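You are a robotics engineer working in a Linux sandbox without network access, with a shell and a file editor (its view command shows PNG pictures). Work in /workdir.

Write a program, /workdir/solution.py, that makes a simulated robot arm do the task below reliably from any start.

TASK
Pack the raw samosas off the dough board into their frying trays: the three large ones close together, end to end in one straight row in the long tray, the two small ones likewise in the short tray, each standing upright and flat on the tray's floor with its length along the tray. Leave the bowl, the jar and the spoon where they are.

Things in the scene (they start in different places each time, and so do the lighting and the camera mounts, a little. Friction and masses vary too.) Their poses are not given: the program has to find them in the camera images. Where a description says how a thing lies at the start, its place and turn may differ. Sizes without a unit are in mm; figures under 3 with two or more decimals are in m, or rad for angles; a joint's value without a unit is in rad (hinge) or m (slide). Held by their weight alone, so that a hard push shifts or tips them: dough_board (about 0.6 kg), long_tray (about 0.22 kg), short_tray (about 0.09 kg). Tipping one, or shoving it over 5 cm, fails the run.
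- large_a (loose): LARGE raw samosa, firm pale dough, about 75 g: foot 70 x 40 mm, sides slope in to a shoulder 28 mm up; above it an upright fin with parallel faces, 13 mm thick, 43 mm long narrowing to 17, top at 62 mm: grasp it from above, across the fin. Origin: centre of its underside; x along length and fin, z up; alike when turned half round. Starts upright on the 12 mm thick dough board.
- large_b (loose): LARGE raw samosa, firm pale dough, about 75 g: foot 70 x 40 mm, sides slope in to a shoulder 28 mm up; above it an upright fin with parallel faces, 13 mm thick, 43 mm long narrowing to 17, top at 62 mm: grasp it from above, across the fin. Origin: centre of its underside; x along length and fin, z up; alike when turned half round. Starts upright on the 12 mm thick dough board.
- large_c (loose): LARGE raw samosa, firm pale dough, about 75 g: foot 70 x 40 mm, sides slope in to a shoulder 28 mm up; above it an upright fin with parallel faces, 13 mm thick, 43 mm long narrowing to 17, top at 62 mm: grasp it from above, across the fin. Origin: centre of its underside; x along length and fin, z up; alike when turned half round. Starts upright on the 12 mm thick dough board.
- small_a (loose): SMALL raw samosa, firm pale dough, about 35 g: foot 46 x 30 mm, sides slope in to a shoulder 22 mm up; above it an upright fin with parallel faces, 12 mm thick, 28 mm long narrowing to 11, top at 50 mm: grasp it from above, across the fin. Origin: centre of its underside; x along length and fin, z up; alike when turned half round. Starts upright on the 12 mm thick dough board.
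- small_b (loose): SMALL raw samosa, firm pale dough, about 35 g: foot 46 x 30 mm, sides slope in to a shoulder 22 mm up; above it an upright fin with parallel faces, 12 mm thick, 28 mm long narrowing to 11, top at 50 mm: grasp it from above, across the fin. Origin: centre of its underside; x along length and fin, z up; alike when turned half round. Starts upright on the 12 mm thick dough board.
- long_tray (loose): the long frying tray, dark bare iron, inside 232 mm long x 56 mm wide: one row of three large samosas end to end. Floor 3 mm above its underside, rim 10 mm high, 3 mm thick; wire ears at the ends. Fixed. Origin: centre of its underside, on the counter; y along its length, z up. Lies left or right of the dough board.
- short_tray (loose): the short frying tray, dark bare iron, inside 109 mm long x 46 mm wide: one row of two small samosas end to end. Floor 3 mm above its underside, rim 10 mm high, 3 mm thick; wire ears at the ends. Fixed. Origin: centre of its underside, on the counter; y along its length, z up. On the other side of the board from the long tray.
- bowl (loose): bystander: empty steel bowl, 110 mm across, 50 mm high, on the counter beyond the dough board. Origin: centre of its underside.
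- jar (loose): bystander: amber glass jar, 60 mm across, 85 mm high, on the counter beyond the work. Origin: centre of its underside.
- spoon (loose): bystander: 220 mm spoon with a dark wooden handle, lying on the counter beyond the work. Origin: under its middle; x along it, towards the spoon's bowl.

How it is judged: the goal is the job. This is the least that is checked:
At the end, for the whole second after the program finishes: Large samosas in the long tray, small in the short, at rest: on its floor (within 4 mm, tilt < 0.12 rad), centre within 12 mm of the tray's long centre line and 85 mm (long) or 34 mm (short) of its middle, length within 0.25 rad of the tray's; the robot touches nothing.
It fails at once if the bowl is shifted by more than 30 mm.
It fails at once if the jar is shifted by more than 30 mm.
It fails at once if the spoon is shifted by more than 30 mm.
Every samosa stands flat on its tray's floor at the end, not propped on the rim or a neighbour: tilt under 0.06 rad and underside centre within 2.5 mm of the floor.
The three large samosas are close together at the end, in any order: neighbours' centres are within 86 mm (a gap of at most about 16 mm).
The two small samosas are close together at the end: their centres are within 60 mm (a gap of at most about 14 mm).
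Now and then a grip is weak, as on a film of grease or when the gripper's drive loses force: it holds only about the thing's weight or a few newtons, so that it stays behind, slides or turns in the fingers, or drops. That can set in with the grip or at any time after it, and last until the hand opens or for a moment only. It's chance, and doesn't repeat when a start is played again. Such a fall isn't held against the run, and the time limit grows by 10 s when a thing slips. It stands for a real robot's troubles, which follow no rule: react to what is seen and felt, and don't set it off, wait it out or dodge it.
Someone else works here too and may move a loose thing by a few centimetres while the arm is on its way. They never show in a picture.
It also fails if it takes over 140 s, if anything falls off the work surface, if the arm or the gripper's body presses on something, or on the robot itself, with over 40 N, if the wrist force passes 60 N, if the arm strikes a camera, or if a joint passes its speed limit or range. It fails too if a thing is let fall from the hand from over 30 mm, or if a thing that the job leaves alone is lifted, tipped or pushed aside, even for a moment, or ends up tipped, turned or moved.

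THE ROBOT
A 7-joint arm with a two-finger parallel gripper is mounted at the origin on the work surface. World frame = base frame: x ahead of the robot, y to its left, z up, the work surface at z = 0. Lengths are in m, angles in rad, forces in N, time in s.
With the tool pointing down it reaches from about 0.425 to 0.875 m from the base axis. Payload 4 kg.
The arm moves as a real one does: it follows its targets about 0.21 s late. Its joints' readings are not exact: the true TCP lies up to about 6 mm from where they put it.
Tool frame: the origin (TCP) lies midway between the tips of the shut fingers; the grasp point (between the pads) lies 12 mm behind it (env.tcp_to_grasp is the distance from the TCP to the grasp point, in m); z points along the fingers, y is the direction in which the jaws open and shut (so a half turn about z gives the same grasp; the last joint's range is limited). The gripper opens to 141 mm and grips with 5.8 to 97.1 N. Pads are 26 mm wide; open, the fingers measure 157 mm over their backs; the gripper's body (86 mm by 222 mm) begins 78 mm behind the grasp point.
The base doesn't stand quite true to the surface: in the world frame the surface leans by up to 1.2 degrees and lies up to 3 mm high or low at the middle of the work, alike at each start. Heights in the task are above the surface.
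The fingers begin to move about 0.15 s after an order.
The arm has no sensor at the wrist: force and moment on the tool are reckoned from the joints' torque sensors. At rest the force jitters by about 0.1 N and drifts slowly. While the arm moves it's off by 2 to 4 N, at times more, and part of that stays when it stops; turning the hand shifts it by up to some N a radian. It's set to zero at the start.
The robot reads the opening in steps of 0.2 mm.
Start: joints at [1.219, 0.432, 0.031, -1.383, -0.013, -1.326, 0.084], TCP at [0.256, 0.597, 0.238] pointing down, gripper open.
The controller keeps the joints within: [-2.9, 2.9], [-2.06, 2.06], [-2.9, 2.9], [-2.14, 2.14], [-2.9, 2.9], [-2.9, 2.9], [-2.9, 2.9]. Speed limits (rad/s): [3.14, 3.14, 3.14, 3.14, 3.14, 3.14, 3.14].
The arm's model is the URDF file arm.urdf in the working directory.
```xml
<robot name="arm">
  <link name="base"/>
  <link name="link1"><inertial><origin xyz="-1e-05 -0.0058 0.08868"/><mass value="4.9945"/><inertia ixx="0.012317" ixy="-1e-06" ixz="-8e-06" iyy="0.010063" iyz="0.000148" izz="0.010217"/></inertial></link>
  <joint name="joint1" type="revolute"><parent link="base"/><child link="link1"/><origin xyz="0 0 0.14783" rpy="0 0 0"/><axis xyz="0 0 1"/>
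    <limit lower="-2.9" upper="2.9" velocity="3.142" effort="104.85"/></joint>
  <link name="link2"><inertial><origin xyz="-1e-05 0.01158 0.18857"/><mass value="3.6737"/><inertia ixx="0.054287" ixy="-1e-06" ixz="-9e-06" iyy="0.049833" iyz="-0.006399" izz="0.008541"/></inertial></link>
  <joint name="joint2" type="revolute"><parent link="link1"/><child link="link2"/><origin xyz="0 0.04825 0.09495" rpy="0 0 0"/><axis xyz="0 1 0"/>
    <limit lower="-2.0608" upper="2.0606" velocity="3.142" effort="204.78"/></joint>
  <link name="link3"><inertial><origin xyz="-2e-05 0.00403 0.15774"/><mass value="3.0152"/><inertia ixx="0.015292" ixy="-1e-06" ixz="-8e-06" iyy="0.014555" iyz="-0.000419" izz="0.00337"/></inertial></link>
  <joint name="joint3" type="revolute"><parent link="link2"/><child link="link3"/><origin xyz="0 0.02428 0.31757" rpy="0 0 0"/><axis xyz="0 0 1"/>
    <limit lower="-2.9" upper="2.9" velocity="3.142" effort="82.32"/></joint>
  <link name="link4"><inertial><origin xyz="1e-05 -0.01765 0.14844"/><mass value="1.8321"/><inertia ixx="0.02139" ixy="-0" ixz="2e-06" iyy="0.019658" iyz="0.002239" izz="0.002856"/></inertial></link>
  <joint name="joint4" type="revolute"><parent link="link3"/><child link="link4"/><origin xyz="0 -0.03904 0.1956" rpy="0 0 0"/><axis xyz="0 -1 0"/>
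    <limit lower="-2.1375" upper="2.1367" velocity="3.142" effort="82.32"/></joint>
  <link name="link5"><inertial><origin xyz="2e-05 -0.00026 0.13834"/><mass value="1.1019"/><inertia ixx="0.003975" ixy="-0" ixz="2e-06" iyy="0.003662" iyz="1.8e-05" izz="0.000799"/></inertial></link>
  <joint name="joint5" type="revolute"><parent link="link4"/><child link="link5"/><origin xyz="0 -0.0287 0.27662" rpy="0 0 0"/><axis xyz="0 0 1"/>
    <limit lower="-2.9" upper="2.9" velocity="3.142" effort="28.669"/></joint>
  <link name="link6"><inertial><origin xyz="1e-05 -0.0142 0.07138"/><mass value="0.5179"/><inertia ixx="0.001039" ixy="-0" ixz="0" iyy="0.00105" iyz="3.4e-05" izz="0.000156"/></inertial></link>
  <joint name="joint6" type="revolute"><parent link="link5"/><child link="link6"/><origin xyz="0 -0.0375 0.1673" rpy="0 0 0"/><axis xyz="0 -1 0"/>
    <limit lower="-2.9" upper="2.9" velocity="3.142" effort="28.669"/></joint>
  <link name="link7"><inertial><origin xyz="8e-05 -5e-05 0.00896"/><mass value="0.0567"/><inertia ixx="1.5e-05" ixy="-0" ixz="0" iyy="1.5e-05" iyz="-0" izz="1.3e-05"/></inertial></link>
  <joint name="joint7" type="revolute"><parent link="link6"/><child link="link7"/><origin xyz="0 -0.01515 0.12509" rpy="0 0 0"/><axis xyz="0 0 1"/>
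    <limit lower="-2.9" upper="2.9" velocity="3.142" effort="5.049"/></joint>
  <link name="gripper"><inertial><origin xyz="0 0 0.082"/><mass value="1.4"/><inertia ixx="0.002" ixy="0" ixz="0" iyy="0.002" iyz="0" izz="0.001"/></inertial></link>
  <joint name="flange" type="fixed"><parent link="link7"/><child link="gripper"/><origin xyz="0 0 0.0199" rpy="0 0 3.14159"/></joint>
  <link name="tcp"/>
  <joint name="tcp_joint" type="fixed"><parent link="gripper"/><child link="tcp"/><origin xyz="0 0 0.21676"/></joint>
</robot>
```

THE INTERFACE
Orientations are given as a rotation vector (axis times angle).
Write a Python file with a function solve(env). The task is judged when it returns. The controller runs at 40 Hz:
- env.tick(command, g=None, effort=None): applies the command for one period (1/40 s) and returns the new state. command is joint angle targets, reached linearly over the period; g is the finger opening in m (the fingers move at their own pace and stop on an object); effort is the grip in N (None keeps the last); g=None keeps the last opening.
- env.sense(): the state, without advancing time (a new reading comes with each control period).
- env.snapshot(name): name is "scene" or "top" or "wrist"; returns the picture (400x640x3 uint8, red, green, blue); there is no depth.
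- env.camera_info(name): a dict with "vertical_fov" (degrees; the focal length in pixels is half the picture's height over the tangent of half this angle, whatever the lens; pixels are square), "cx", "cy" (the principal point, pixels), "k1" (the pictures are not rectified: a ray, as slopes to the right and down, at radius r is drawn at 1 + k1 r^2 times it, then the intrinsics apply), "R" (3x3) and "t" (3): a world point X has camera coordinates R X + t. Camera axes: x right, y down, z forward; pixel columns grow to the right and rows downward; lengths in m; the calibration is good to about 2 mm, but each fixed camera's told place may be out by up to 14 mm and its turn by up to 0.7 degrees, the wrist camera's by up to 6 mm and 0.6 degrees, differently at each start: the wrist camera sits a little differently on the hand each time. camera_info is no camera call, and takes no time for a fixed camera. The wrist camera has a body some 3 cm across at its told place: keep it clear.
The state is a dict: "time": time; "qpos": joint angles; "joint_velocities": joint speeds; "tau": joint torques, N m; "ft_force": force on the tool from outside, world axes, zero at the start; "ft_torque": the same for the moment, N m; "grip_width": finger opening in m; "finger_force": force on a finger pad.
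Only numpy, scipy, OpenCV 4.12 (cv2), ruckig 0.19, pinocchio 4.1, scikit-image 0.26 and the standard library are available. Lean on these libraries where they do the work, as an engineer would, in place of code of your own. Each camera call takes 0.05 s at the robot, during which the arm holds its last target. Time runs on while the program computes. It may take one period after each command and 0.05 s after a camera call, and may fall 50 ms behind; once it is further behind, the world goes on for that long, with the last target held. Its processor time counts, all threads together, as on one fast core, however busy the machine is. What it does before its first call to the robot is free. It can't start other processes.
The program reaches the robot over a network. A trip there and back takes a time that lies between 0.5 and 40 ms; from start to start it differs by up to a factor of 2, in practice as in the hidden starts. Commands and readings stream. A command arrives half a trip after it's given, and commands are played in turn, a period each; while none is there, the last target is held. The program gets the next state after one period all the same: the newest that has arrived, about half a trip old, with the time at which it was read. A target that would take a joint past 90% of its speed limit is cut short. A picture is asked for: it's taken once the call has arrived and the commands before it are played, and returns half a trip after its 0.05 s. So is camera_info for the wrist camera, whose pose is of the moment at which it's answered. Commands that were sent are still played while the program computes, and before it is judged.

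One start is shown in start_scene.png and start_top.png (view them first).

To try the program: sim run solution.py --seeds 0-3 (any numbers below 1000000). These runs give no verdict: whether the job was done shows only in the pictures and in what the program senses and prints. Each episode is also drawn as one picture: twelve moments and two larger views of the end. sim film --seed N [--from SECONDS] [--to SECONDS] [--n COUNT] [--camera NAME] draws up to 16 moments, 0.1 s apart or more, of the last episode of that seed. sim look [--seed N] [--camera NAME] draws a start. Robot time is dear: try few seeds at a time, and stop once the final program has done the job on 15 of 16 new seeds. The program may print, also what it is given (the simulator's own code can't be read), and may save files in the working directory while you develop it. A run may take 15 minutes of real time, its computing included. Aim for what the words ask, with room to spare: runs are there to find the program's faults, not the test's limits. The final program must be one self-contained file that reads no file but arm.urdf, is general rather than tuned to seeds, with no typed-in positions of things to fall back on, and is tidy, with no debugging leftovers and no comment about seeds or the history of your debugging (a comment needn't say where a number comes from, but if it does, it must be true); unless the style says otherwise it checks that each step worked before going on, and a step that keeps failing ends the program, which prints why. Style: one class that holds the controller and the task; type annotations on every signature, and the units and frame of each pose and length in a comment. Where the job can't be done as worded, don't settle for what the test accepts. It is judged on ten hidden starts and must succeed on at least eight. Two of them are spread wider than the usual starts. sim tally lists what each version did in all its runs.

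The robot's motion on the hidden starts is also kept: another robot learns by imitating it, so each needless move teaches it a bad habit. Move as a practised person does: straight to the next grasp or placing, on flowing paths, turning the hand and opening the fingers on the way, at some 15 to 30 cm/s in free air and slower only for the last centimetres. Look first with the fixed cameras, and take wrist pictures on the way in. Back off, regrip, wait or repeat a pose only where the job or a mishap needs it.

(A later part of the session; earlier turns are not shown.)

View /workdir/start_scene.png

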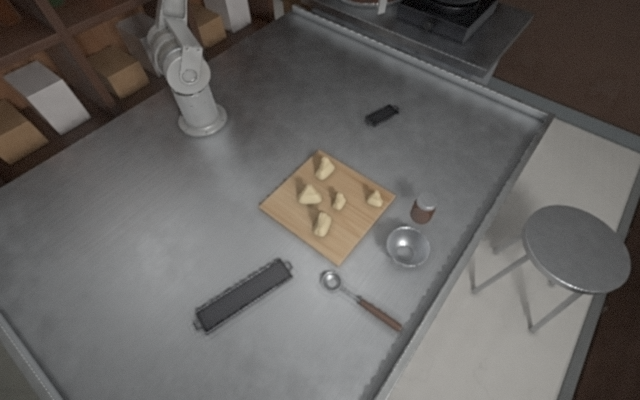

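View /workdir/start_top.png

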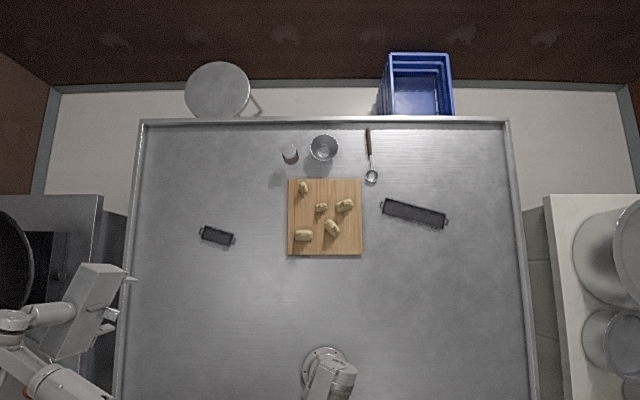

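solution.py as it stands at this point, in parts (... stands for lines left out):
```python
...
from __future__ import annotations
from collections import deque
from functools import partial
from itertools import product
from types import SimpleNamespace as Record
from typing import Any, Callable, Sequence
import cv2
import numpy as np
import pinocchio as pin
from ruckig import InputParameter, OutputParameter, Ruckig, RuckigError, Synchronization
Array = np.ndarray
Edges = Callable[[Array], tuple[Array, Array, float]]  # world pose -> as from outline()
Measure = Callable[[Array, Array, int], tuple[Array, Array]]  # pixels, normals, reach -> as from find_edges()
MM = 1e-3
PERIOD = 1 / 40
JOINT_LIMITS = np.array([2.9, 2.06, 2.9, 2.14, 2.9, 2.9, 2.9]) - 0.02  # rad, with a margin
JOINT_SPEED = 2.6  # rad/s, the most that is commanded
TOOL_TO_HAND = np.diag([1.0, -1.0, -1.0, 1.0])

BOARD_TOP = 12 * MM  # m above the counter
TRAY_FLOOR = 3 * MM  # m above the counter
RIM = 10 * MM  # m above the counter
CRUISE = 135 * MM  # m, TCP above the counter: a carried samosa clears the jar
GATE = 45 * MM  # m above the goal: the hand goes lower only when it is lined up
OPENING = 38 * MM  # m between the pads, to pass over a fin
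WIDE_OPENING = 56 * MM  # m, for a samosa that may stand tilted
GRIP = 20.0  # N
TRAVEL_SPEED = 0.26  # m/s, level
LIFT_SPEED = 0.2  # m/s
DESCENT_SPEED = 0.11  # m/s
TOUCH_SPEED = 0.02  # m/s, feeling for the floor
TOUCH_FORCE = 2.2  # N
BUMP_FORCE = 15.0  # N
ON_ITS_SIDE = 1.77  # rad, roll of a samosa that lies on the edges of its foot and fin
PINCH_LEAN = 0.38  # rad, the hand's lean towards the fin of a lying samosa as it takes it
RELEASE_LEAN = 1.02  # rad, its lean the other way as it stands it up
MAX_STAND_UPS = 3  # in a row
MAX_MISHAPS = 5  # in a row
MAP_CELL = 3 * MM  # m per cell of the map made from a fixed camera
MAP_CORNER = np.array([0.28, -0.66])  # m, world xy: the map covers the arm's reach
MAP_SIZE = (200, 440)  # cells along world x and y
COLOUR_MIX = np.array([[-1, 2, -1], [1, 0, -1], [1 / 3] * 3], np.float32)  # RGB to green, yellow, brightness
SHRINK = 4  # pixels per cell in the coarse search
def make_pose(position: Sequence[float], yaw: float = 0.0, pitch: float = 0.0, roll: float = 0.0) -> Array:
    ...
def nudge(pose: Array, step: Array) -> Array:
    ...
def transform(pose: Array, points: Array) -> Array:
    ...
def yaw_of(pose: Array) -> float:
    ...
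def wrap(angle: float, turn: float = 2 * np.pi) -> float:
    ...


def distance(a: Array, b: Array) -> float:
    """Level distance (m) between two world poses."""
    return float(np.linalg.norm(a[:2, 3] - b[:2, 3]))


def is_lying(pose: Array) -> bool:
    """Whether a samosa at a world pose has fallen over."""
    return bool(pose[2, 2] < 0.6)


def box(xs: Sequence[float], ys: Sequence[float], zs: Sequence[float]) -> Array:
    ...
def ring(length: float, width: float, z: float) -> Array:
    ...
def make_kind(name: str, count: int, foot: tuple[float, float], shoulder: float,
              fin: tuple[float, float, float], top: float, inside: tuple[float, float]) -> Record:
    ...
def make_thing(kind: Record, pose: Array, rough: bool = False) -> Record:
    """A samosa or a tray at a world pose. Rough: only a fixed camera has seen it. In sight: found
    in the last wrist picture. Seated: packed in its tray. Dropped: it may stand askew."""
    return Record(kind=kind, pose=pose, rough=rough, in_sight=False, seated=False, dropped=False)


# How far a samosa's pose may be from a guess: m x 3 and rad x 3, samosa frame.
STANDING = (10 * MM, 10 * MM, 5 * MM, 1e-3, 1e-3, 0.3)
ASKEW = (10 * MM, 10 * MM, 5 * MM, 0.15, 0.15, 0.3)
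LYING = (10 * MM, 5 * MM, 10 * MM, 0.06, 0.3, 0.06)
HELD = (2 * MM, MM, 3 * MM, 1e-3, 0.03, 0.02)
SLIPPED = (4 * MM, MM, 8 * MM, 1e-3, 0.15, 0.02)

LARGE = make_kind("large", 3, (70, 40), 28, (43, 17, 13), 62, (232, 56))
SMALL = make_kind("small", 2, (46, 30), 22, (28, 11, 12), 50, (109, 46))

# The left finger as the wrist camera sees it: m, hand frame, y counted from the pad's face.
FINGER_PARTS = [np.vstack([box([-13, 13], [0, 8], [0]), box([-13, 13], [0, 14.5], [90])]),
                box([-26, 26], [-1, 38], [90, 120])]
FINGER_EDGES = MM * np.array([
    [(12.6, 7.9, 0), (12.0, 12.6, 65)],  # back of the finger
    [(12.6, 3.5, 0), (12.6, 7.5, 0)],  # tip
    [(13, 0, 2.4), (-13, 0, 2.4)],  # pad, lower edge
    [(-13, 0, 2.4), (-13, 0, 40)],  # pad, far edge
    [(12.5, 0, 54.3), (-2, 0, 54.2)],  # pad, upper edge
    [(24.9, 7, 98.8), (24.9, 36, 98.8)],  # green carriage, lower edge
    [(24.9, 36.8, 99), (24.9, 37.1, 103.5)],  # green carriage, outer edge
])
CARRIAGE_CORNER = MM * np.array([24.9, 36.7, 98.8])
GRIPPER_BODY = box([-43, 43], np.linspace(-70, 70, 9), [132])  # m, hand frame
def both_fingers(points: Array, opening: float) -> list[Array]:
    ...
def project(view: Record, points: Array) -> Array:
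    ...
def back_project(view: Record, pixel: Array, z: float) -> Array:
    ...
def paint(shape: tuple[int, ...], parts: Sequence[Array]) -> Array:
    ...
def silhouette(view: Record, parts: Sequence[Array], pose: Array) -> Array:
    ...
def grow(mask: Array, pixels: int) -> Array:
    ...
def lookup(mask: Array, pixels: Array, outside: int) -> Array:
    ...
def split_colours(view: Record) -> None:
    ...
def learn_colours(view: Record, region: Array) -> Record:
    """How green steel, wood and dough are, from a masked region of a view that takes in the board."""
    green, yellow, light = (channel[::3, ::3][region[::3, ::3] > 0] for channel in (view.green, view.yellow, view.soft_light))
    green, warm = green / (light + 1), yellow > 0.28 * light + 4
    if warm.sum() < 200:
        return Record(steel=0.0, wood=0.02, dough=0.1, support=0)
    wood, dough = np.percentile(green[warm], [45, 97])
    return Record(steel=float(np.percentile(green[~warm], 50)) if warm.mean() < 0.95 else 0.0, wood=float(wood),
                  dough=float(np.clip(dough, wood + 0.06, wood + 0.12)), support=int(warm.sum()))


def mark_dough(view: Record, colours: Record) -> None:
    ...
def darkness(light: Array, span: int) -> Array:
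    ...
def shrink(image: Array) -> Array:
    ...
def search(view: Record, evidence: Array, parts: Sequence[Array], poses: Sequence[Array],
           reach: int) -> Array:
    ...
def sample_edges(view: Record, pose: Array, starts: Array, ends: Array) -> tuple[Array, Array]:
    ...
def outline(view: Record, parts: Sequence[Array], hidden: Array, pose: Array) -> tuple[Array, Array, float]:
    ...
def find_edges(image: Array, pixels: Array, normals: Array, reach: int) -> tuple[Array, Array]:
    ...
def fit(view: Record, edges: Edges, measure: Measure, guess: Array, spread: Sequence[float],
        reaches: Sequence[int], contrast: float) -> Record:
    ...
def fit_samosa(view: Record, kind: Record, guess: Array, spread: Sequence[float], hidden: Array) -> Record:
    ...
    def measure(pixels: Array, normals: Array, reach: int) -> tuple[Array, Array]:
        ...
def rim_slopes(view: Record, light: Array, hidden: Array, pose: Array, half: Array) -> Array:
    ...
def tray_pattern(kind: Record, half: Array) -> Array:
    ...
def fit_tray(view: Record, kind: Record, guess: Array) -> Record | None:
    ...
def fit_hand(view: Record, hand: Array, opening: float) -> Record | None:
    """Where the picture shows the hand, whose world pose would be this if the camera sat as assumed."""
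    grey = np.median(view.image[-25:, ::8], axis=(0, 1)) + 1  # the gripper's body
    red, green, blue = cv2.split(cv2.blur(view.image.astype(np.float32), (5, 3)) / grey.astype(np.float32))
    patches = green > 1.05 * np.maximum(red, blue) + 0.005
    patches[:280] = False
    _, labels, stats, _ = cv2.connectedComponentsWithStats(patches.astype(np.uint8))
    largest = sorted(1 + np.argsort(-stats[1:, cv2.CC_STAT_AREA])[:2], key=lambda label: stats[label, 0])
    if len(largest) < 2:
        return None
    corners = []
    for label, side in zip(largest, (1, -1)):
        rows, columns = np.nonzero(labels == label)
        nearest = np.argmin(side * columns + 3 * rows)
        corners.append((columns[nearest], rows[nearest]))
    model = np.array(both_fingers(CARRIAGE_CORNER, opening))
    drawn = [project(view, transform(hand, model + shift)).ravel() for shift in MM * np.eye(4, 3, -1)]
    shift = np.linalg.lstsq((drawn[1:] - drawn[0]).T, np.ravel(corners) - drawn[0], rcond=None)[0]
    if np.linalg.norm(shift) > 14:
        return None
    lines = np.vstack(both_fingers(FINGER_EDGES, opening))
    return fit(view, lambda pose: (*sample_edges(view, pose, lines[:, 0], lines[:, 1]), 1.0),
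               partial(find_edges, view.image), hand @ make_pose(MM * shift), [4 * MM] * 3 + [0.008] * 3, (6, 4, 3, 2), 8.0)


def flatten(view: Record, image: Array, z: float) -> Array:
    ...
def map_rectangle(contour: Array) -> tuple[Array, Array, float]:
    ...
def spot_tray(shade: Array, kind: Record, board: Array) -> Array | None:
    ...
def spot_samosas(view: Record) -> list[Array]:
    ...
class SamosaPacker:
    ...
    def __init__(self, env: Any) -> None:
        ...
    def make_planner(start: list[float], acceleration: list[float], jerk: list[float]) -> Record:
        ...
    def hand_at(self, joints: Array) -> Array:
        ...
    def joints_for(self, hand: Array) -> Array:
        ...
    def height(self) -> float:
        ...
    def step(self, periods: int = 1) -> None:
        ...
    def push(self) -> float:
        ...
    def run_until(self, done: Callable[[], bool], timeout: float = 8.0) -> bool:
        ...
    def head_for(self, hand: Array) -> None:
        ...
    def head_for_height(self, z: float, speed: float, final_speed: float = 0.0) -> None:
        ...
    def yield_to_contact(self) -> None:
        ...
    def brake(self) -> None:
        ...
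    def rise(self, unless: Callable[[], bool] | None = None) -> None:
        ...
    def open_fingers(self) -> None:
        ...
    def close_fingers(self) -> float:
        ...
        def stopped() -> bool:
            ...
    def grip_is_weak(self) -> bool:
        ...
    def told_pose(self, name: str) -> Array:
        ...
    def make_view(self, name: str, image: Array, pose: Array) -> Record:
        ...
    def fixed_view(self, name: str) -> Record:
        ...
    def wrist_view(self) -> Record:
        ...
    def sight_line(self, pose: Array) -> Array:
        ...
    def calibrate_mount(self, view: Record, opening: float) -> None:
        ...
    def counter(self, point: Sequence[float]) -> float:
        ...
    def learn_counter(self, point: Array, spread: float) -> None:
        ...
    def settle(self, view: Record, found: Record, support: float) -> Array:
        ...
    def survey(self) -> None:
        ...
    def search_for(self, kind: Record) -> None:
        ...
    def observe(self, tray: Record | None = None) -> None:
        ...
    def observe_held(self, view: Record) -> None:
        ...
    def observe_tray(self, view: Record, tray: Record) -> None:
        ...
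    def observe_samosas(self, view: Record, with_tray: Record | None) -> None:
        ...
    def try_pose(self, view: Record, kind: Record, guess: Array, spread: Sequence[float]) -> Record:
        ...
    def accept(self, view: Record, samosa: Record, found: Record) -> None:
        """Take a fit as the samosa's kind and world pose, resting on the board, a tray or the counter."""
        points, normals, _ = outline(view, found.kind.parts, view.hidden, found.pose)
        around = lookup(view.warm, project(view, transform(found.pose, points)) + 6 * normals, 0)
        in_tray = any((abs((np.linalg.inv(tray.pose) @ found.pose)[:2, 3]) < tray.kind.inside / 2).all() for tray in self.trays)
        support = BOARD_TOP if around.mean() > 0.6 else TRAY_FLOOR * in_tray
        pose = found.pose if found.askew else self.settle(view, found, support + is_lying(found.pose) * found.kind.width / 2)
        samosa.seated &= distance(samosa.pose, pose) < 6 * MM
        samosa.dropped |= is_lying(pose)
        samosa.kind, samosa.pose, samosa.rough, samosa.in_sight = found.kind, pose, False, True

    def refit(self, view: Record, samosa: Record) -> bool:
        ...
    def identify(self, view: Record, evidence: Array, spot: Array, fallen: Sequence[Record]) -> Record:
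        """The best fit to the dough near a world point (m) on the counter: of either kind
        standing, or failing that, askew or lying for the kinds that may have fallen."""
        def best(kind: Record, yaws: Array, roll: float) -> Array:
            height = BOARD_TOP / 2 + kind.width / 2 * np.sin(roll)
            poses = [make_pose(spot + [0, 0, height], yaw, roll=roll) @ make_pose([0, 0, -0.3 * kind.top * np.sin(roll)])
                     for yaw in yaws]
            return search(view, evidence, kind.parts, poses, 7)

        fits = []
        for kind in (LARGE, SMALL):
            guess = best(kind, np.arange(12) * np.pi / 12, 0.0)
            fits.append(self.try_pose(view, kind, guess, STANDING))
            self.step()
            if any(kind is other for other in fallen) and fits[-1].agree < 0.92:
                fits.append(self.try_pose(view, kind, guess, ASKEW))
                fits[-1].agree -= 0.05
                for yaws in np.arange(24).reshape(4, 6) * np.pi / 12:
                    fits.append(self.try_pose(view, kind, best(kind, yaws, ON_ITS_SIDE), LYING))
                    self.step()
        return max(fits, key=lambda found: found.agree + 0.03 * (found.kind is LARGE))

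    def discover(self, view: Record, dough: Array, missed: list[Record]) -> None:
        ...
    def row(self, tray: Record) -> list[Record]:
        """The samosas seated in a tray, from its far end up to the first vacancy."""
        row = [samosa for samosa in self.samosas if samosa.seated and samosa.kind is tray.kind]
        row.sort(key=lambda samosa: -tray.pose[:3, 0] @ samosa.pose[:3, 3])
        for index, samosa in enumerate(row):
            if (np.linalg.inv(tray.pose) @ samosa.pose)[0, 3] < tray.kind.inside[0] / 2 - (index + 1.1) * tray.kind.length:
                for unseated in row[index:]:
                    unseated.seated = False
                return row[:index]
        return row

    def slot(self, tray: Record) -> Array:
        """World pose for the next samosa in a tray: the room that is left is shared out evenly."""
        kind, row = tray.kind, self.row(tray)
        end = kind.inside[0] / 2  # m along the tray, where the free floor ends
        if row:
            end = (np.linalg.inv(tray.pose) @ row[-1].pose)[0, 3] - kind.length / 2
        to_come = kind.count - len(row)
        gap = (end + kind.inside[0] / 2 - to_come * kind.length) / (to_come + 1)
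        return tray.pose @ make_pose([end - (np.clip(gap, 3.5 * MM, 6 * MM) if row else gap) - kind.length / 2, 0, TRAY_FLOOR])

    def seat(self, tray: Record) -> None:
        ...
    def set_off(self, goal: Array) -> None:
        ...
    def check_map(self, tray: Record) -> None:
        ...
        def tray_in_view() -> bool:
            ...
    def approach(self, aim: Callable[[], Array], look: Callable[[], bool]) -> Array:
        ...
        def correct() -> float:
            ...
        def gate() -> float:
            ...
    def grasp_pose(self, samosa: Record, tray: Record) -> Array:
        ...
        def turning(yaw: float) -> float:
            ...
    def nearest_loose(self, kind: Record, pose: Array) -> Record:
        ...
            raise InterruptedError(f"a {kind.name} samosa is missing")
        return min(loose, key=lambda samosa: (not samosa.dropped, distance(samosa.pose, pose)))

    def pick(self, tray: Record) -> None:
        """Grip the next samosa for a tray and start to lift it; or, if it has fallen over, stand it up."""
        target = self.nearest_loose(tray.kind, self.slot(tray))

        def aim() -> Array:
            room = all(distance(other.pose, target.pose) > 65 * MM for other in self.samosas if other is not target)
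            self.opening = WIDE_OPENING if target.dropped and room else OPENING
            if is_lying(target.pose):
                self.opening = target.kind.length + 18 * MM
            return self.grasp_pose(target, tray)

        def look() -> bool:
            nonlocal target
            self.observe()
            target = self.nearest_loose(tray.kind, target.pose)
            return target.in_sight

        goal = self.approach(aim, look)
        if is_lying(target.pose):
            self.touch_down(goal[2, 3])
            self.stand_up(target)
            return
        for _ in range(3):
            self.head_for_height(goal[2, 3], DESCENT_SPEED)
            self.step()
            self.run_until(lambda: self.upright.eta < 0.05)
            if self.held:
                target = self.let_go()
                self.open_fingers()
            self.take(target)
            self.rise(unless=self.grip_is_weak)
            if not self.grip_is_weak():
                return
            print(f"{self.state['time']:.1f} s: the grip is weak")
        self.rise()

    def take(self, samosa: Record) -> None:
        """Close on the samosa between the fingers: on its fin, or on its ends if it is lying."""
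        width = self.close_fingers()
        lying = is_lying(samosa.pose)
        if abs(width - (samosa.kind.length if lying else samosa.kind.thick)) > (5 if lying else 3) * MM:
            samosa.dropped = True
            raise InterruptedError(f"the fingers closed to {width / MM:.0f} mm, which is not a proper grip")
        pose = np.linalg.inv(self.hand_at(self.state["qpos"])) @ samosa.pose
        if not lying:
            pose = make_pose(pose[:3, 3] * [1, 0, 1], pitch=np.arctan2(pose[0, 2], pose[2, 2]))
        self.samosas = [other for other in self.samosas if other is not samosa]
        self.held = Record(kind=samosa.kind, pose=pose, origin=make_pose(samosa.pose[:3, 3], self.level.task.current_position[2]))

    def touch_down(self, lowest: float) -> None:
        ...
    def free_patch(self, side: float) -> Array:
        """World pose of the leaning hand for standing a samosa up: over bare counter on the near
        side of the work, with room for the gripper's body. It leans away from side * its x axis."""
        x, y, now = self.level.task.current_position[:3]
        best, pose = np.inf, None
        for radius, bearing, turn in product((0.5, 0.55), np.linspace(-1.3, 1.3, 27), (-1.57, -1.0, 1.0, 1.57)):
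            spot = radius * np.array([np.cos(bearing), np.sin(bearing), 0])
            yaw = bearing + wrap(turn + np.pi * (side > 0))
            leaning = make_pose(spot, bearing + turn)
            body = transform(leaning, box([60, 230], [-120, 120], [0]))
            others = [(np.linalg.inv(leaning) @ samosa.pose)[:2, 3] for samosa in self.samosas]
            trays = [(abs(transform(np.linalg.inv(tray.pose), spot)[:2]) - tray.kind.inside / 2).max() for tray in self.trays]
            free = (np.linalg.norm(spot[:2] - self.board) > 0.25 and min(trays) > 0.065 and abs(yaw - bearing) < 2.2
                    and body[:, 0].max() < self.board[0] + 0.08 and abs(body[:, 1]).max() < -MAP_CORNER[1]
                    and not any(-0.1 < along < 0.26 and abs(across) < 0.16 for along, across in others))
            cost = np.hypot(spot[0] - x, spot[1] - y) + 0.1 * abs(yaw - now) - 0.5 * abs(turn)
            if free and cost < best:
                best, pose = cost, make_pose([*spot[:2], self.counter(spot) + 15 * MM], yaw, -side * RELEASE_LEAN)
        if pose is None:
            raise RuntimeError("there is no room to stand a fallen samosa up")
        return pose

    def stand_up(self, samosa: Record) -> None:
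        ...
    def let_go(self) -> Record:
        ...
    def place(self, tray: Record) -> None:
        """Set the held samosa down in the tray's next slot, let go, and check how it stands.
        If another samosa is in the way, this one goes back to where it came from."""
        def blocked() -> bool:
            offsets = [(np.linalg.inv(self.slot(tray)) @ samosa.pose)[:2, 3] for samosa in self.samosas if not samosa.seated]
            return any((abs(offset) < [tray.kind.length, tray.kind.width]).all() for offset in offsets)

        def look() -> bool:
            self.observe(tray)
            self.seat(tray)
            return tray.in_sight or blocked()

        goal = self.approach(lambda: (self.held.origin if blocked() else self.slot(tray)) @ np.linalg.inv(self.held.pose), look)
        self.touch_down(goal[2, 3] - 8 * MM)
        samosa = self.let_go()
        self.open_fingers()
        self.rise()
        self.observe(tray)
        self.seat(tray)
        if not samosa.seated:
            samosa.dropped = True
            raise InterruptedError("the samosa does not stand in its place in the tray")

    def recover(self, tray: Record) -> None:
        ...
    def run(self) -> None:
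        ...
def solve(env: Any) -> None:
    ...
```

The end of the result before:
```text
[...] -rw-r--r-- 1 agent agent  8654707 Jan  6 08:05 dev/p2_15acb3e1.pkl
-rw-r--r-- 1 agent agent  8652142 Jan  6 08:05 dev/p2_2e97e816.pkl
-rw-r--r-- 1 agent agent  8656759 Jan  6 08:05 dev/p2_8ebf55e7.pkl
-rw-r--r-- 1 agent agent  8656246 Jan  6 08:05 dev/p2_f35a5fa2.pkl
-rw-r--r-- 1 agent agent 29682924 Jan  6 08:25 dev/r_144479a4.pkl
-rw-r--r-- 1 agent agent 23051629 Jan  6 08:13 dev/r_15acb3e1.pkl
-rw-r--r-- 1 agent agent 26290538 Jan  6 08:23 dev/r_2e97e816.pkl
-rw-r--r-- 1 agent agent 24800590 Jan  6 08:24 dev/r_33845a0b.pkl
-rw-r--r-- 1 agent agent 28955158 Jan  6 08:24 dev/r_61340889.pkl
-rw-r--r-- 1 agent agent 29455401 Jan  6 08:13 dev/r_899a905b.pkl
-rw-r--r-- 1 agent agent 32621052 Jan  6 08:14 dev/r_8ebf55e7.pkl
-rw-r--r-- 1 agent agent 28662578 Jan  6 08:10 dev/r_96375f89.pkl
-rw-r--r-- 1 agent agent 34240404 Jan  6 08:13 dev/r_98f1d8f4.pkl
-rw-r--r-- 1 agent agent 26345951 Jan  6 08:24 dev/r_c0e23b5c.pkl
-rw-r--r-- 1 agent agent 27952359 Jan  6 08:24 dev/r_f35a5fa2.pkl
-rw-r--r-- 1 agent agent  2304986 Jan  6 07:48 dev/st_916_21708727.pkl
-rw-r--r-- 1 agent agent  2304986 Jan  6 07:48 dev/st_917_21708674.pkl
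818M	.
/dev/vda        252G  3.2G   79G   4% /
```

```bash
cd /workdir && rm -f dev/d_144479a4.pkl && python3 - <<'E'
s=open('solution.py').read()
def rep(a,b):
    global s
    assert s.count(a)==1,a
    s=s.replace(a,b)
rep('''    green, yellow, light = (channel[::3, ::3][region[::3, ::3] > 0] for channel in (view.green, view.yellow, view.soft_light))
''','''    chosen = region[::3, ::3] > 0
    green, yellow, light = (channel[::3, ::3][chosen] for channel in (view.green, view.yellow, view.soft_light))
''')
rep('''        in_tray = any((abs((np.linalg.inv(tray.pose) @ found.pose)[:2, 3]) < tray.kind.inside / 2).all() for tray in self.trays)
''','''        in_tray = any((abs(offset(tray.pose, found.pose)) < tray.kind.inside / 2).all() for tray in self.trays)
''')
rep('''def is_lying(''','''def offset(frame: Array, pose: Array) -> Array:
    """Where a world pose lies (m, xy) in the frame of another."""
    return (np.linalg.inv(frame) @ pose)[:2, 3]


def is_lying(''')
rep("if (np.linalg.inv(tray.pose) @ samosa.pose)[0, 3] < tray","if offset(tray.pose, samosa.pose)[0] < tray")
rep("end = (np.linalg.inv(tray.pose) @ row[-1].pose)[0, 3] -","end = offset(tray.pose, row[-1].pose)[0] -")
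rep('''        return tray.pose @ make_pose([end - (np.clip(gap, 3.5 * MM, 6 * MM) if row else gap) - kind.length / 2, 0, TRAY_FLOOR])
''','''        if row:
            gap = np.clip(gap, 3.5 * MM, 6 * MM)
        return tray.pose @ make_pose([end - gap - kind.length / 2, 0, TRAY_FLOOR])
''')
rep('''        self.held = Record(kind=samosa.kind, pose=pose, origin=make_pose(samosa.pose[:3, 3], self.level.task.current_position[2]))
''','''        origin = make_pose(samosa.pose[:3, 3], self.level.task.current_position[2])
        self.held = Record(kind=samosa.kind, pose=pose, origin=origin)
''')
rep("others = [(np.linalg.inv(leaning) @ samosa.pose)[:2, 3] for samosa in self.samosas]","others = [offset(leaning, samosa.pose) for samosa in self.samosas]")
rep("trays = [(abs(transform(np.linalg.inv(tray.pose), spot)[:2]) - tray.kind.inside / 2).max() for tray in self.trays]","trays = [(abs(offset(tray.pose, leaning)) - tray.kind.inside / 2).max() for tray in self.trays]")
rep('''            offsets = [(np.linalg.inv(self.slot(tray)) @ samosa.pose)[:2, 3] for samosa in self.samosas if not samosa.seated]
            return any((abs(offset) < [tray.kind.length, tray.kind.width]).all() for offset in offsets)

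        def look() -> bool:
''','''            """Whether a loose samosa takes up part of the slot."""
            return any((abs(offset(self.slot(tray), other.pose)) < [tray.kind.length, tray.kind.width]).all()
                       for other in self.samosas if not other.seated)

        def aim() -> Array:
            """World pose of the hand that puts the samosa down."""
            return (self.held.origin if blocked() else self.slot(tray)) @ np.linalg.inv(self.held.pose)

        def look() -> bool:
            """Take a picture; whether it settles where to go."""
''')
rep("goal = self.approach(lambda: (self.held.origin if blocked() else self.slot(tray)) @ np.linalg.inv(self.held.pose), look)","goal = self.approach(aim, look)")
rep('''        def aim() -> Array:
            room =''','''        def aim() -> Array:
            """Set the fingers' opening; returns the world pose of the hand for the grip."""
            room =''')
rep('''        def look() -> bool:
            nonlocal target''','''        def look() -> bool:
            """Take a picture; whether it shows the target."""
            nonlocal target''')
rep('''        def best(kind: Record, yaws: Array, roll: float) -> Array:
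''','''        def best(kind: Record, yaws: Array, roll: float) -> Array:
            """The world pose, at one of these yaws and this roll (rad), that covers the most dough."""
''')
rep('''"""Where the picture shows the hand, whose world pose would be this if the camera sat as assumed."""''',
'''"""Where the picture shows the hand (opening in m), whose world pose would be this if the camera sat as assumed."""''')
rep('''LARGE = make_kind(''','''# Sizes in mm.
LARGE = make_kind(''')
rep("FINGER_EDGES = MM * np.array([\n","FINGER_EDGES = MM * np.array([  # typed in mm\n")
rep("OPENING = 38 * MM  # m between","OPENING = 38 * MM  # m between") 
open('solution.py','w').write(s)
E
grep -n "offset\b" solution.py | head -20
python3 - <<'E'
import ast
t=ast.parse(open('/workdir/solution.py').read())
for n in ast.walk(t):
    if isinstance(n,ast.FunctionDef):
        if n.returns is None or any(a.annotation is None and a.arg!='self' for a in n.args.args): print('unannot',n.name)
src=open('/workdir/solution.py').read()
import re
for n in t.body:
    names=[n.name] if hasattr(n,'name') else [x.id for x in getattr(n,'targets',[]) if hasattr(x,'id')]
    if isinstance(n,ast.ClassDef): names+=[m.name for m in n.body if hasattr(m,'name')]
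    for k in names:
        if len(re.findall(r'\b'+k+r'\b',src))<2: print('unused',k)
E
md5sum solution.py; sim run solution.py --seeds 100-103
```

```text
99:def offset(frame: Array, pose: Array) -> Array:
314:    """Along each normal: the offset (pixels) and size of the steepest fall of a one-channel
845:        in_tray = any((abs(offset(tray.pose, found.pose)) < tray.kind.inside / 2).all() for tray in self.trays)
916:            if offset(tray.pose, samosa.pose)[0] < tray.kind.inside[0] / 2 - (index + 1.1) * tray.kind.length:
927:            end = offset(tray.pose, row[-1].pose)[0] - kind.length / 2
1096:            others = [offset(leaning, samosa.pose) for samosa in self.samosas]
1097:            trays = [(abs(offset(tray.pose, leaning)) - tray.kind.inside / 2).max() for tray in self.trays]
1139:            return any((abs(offset(self.slot(tray), other.pose)) < [tray.kind.length, tray.kind.width]).all()
unused __init__
5626eecb92abd54c1c32d25e94c549fc  solution.py
seed 100: ran (58.07 s)
  peaks (forces smoothed over 0.04 s; joint_speed as a share of its limit): {'wrist_N': 11.03, 'joint_speed': 0.31}
  printed:
    29.1 s: the samosa does not stand in its place in the tray
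    35.8 s: the samosa does not stand in its place in the tray
    41.1 s: the samosa does not stand in its place in the tray
    46.3 s: the samosa does not stand in its place in the tray
    51.6 s: the samosa does not stand in its place in the tray
    56.8 s: the samosa does not stand in its place in the tray
    Stopped: the samosa does not stand in its place in the tray, after 6 tries
seed 101: ran (56.69 s)
  peaks (forces smoothed over 0.04 s; joint_speed as a share of its limit): {'wrist_N': 14.82, 'joint_speed': 0.28}
  printed:
    8.8 s: the samosa does not stand in its place in the tray
    14.3 s: the samosa does not stand in its place in the tray
    19.8 s: the samosa does not stand in its place in the tray
    All five samosas are packed.
seed 102: ran (41.95 s)
  peaks (forces smoothed over 0.04 s; joint_speed as a share of its limit): {'wrist_N': 15.55, 'joint_speed': 0.38}; upsets: ['long_tray was moved 26 mm at 20.9 s']
  printed:
    All five samosas are packed.
seed 103: ran (60.41 s)
  peaks (forces smoothed over 0.04 s; joint_speed as a share of its limit): {'wrist_N': 22.81, 'joint_speed': 0.41}; upsets: ['long_tray was moved 18 mm at 8.9 s']
  printed:
    6.1 s: the grip is weak
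    16.9 s: the wrist camera could not make out the goal
    19.9 s: the wrist camera could not make out the goal
    22.3 s: the wrist camera could not make out the goal
    42.6 s: the wrist camera could not make out the goal
    All five samosas are packed.
seed 100 drawn, picture: /workdir/pics/film_29_100.png
seed 101 drawn, picture: /workdir/pics/film_29_101.png
seed 102 drawn, picture: /workdir/pics/film_29_102.png
seed 103 drawn, picture: /workdir/pics/film_29_103.png
4 run
```

View /workdir/pics/film_29_100.png

View /workdir/pics/film_29_101.png

View /workdir/pics/film_29_103.png

```bash
cd /workdir && cat dev/replay.py; cat dev/path.py
```

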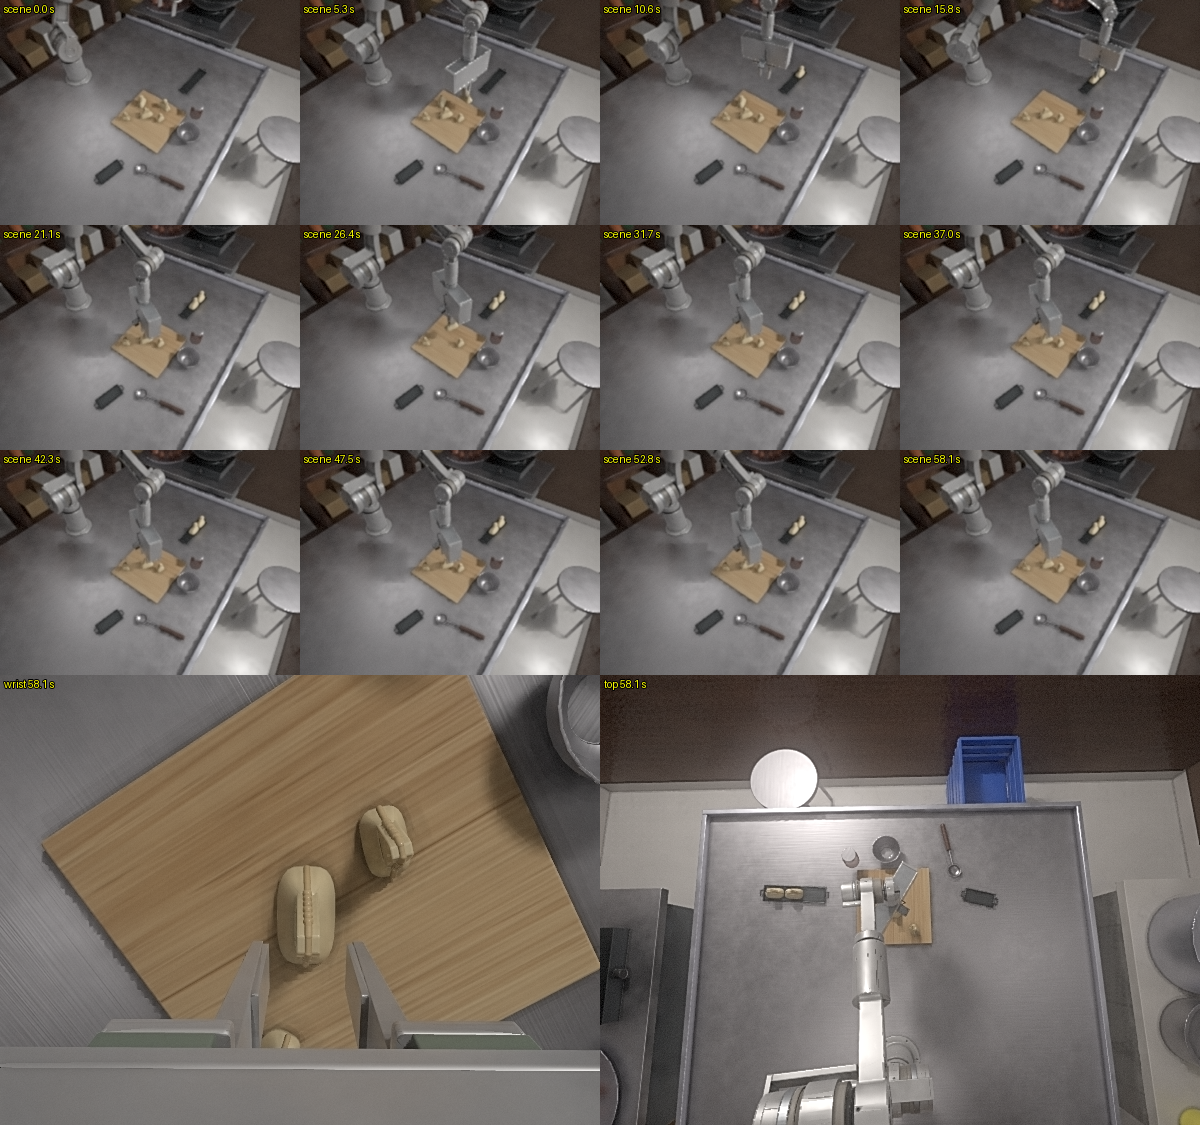

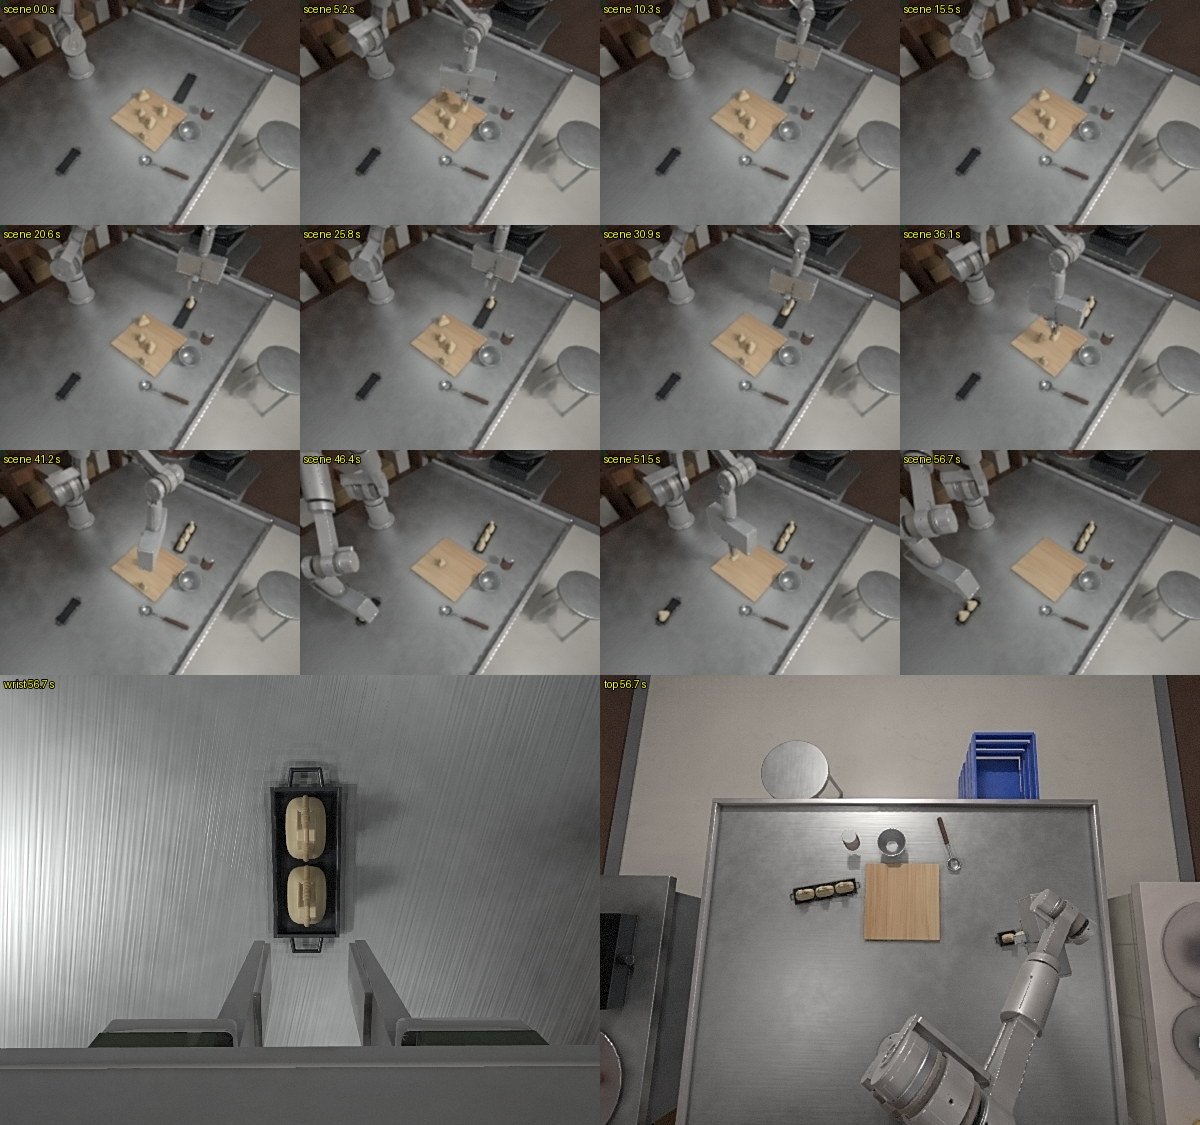

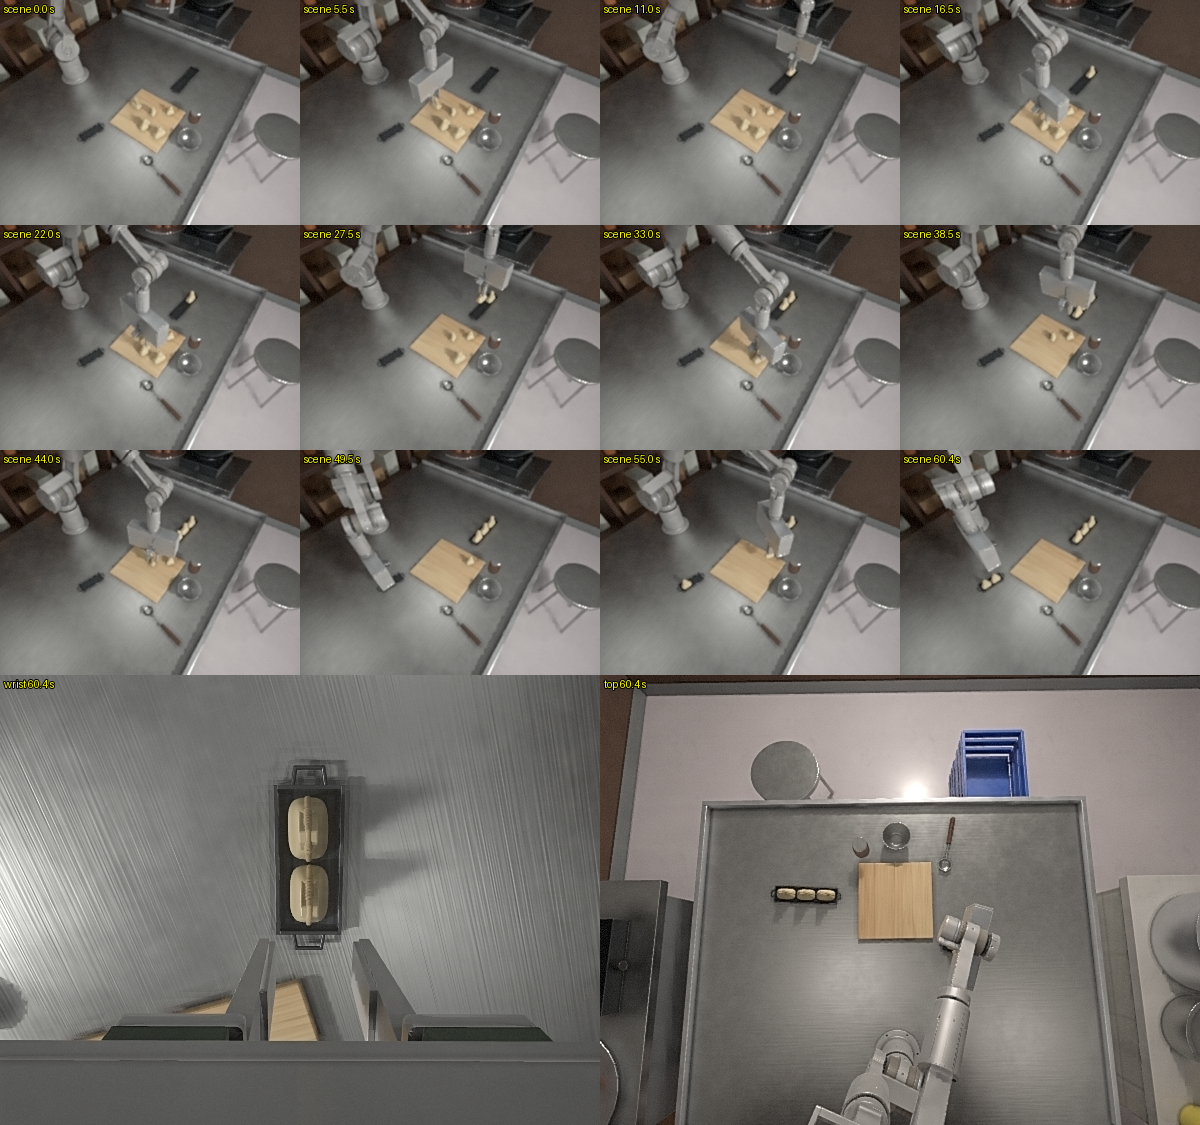

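```text
from lib import *
def restore(P,d):
    d=pickle.loads(pickle.dumps(d))
    for x in d['trays']+d['samosas']+([d['held']] if d['held'] else []): x.kind=LARGE if x.kind.name=='large' else SMALL
    for x in d['trays']+d['samosas']:
        if not hasattr(x,'dropped'): x.dropped=False; x.rough=False; x.in_sight=False
    for k,v in d.items():
        if k!='colours': setattr(P,k,v)
def frames(f):
    e=Fake(f); P=SamosaPacker(e); pre=[x for x in e.ev if x[0]=='pre']; wv=P.wrist_view
    def hook(*a,**k): P.v=wv(*a,**k); return P.v
    P.wrist_view=hook
    for k,x in enumerate(pre):
        restore(P,x[1]); e.load(k); tr=[t for t in P.trays if t.kind.name==x[2]]; yield k,e,P,(tr[0] if tr else None)
def draw(P,e,k):
    v=P.v; im=(255*(v.image[:,:,::-1]/255)**.8).astype(np.uint8).copy()
    def o(parts,pose,c):
        pt,n,_=outline(v,parts,v.hidden*0,pose)
        for p in project(v,transform(pose,pt)): cv2.circle(im,tuple(p.round().astype(int)),0,c,-1)
    for s in P.samosas: o(s.kind.parts,s.pose,(255,0,0) if getattr(s,'in_sight',0) else (255,0,255))
    for t in P.trays: o([t.kind.rim],t.pose,(0,0,255))
    if P.held: o(P.held.kind.parts,v.hand@P.held.pose,(0,255,0))
    im=im[:350,120:520].copy(); cv2.putText(im,f"{k} {e.st['time']:.1f}",(5,15),0,.5,(0,255,255)); return im
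if __name__=='__main__':
    a,b=(int(x) for x in sys.argv[2:4]) if len(sys.argv)>2 else (0,99); T=[]
    for k,e,P,tr in frames(sys.argv[1]):
        if a<=k<b: P.observe(tr); T.append(draw(P,e,k))
    tile(T,5)
from replay import *
f=sys.argv[1]; a,b=map(int,sys.argv[2:4])
for k,e,P,tr in frames(f):
    if k>=b: break
    h=P.hand_at(e.st['qpos']); P.observe(tr)
    if k>=a: print(k,round(e.st['time'],2),(h[:3,3]*1e3).round(),round(yaw_of(h),2),' '.join(f"{x.kind.name[0]}{'*'*x.seated}{'d'*x.dropped}{'r'*x.rough}{'+'*x.in_sight}{(x.pose[:2,3]*1e3).round().astype(int)}{wrap(yaw_of(x.pose),np.pi):.2f}" for x in P.samosas))
```

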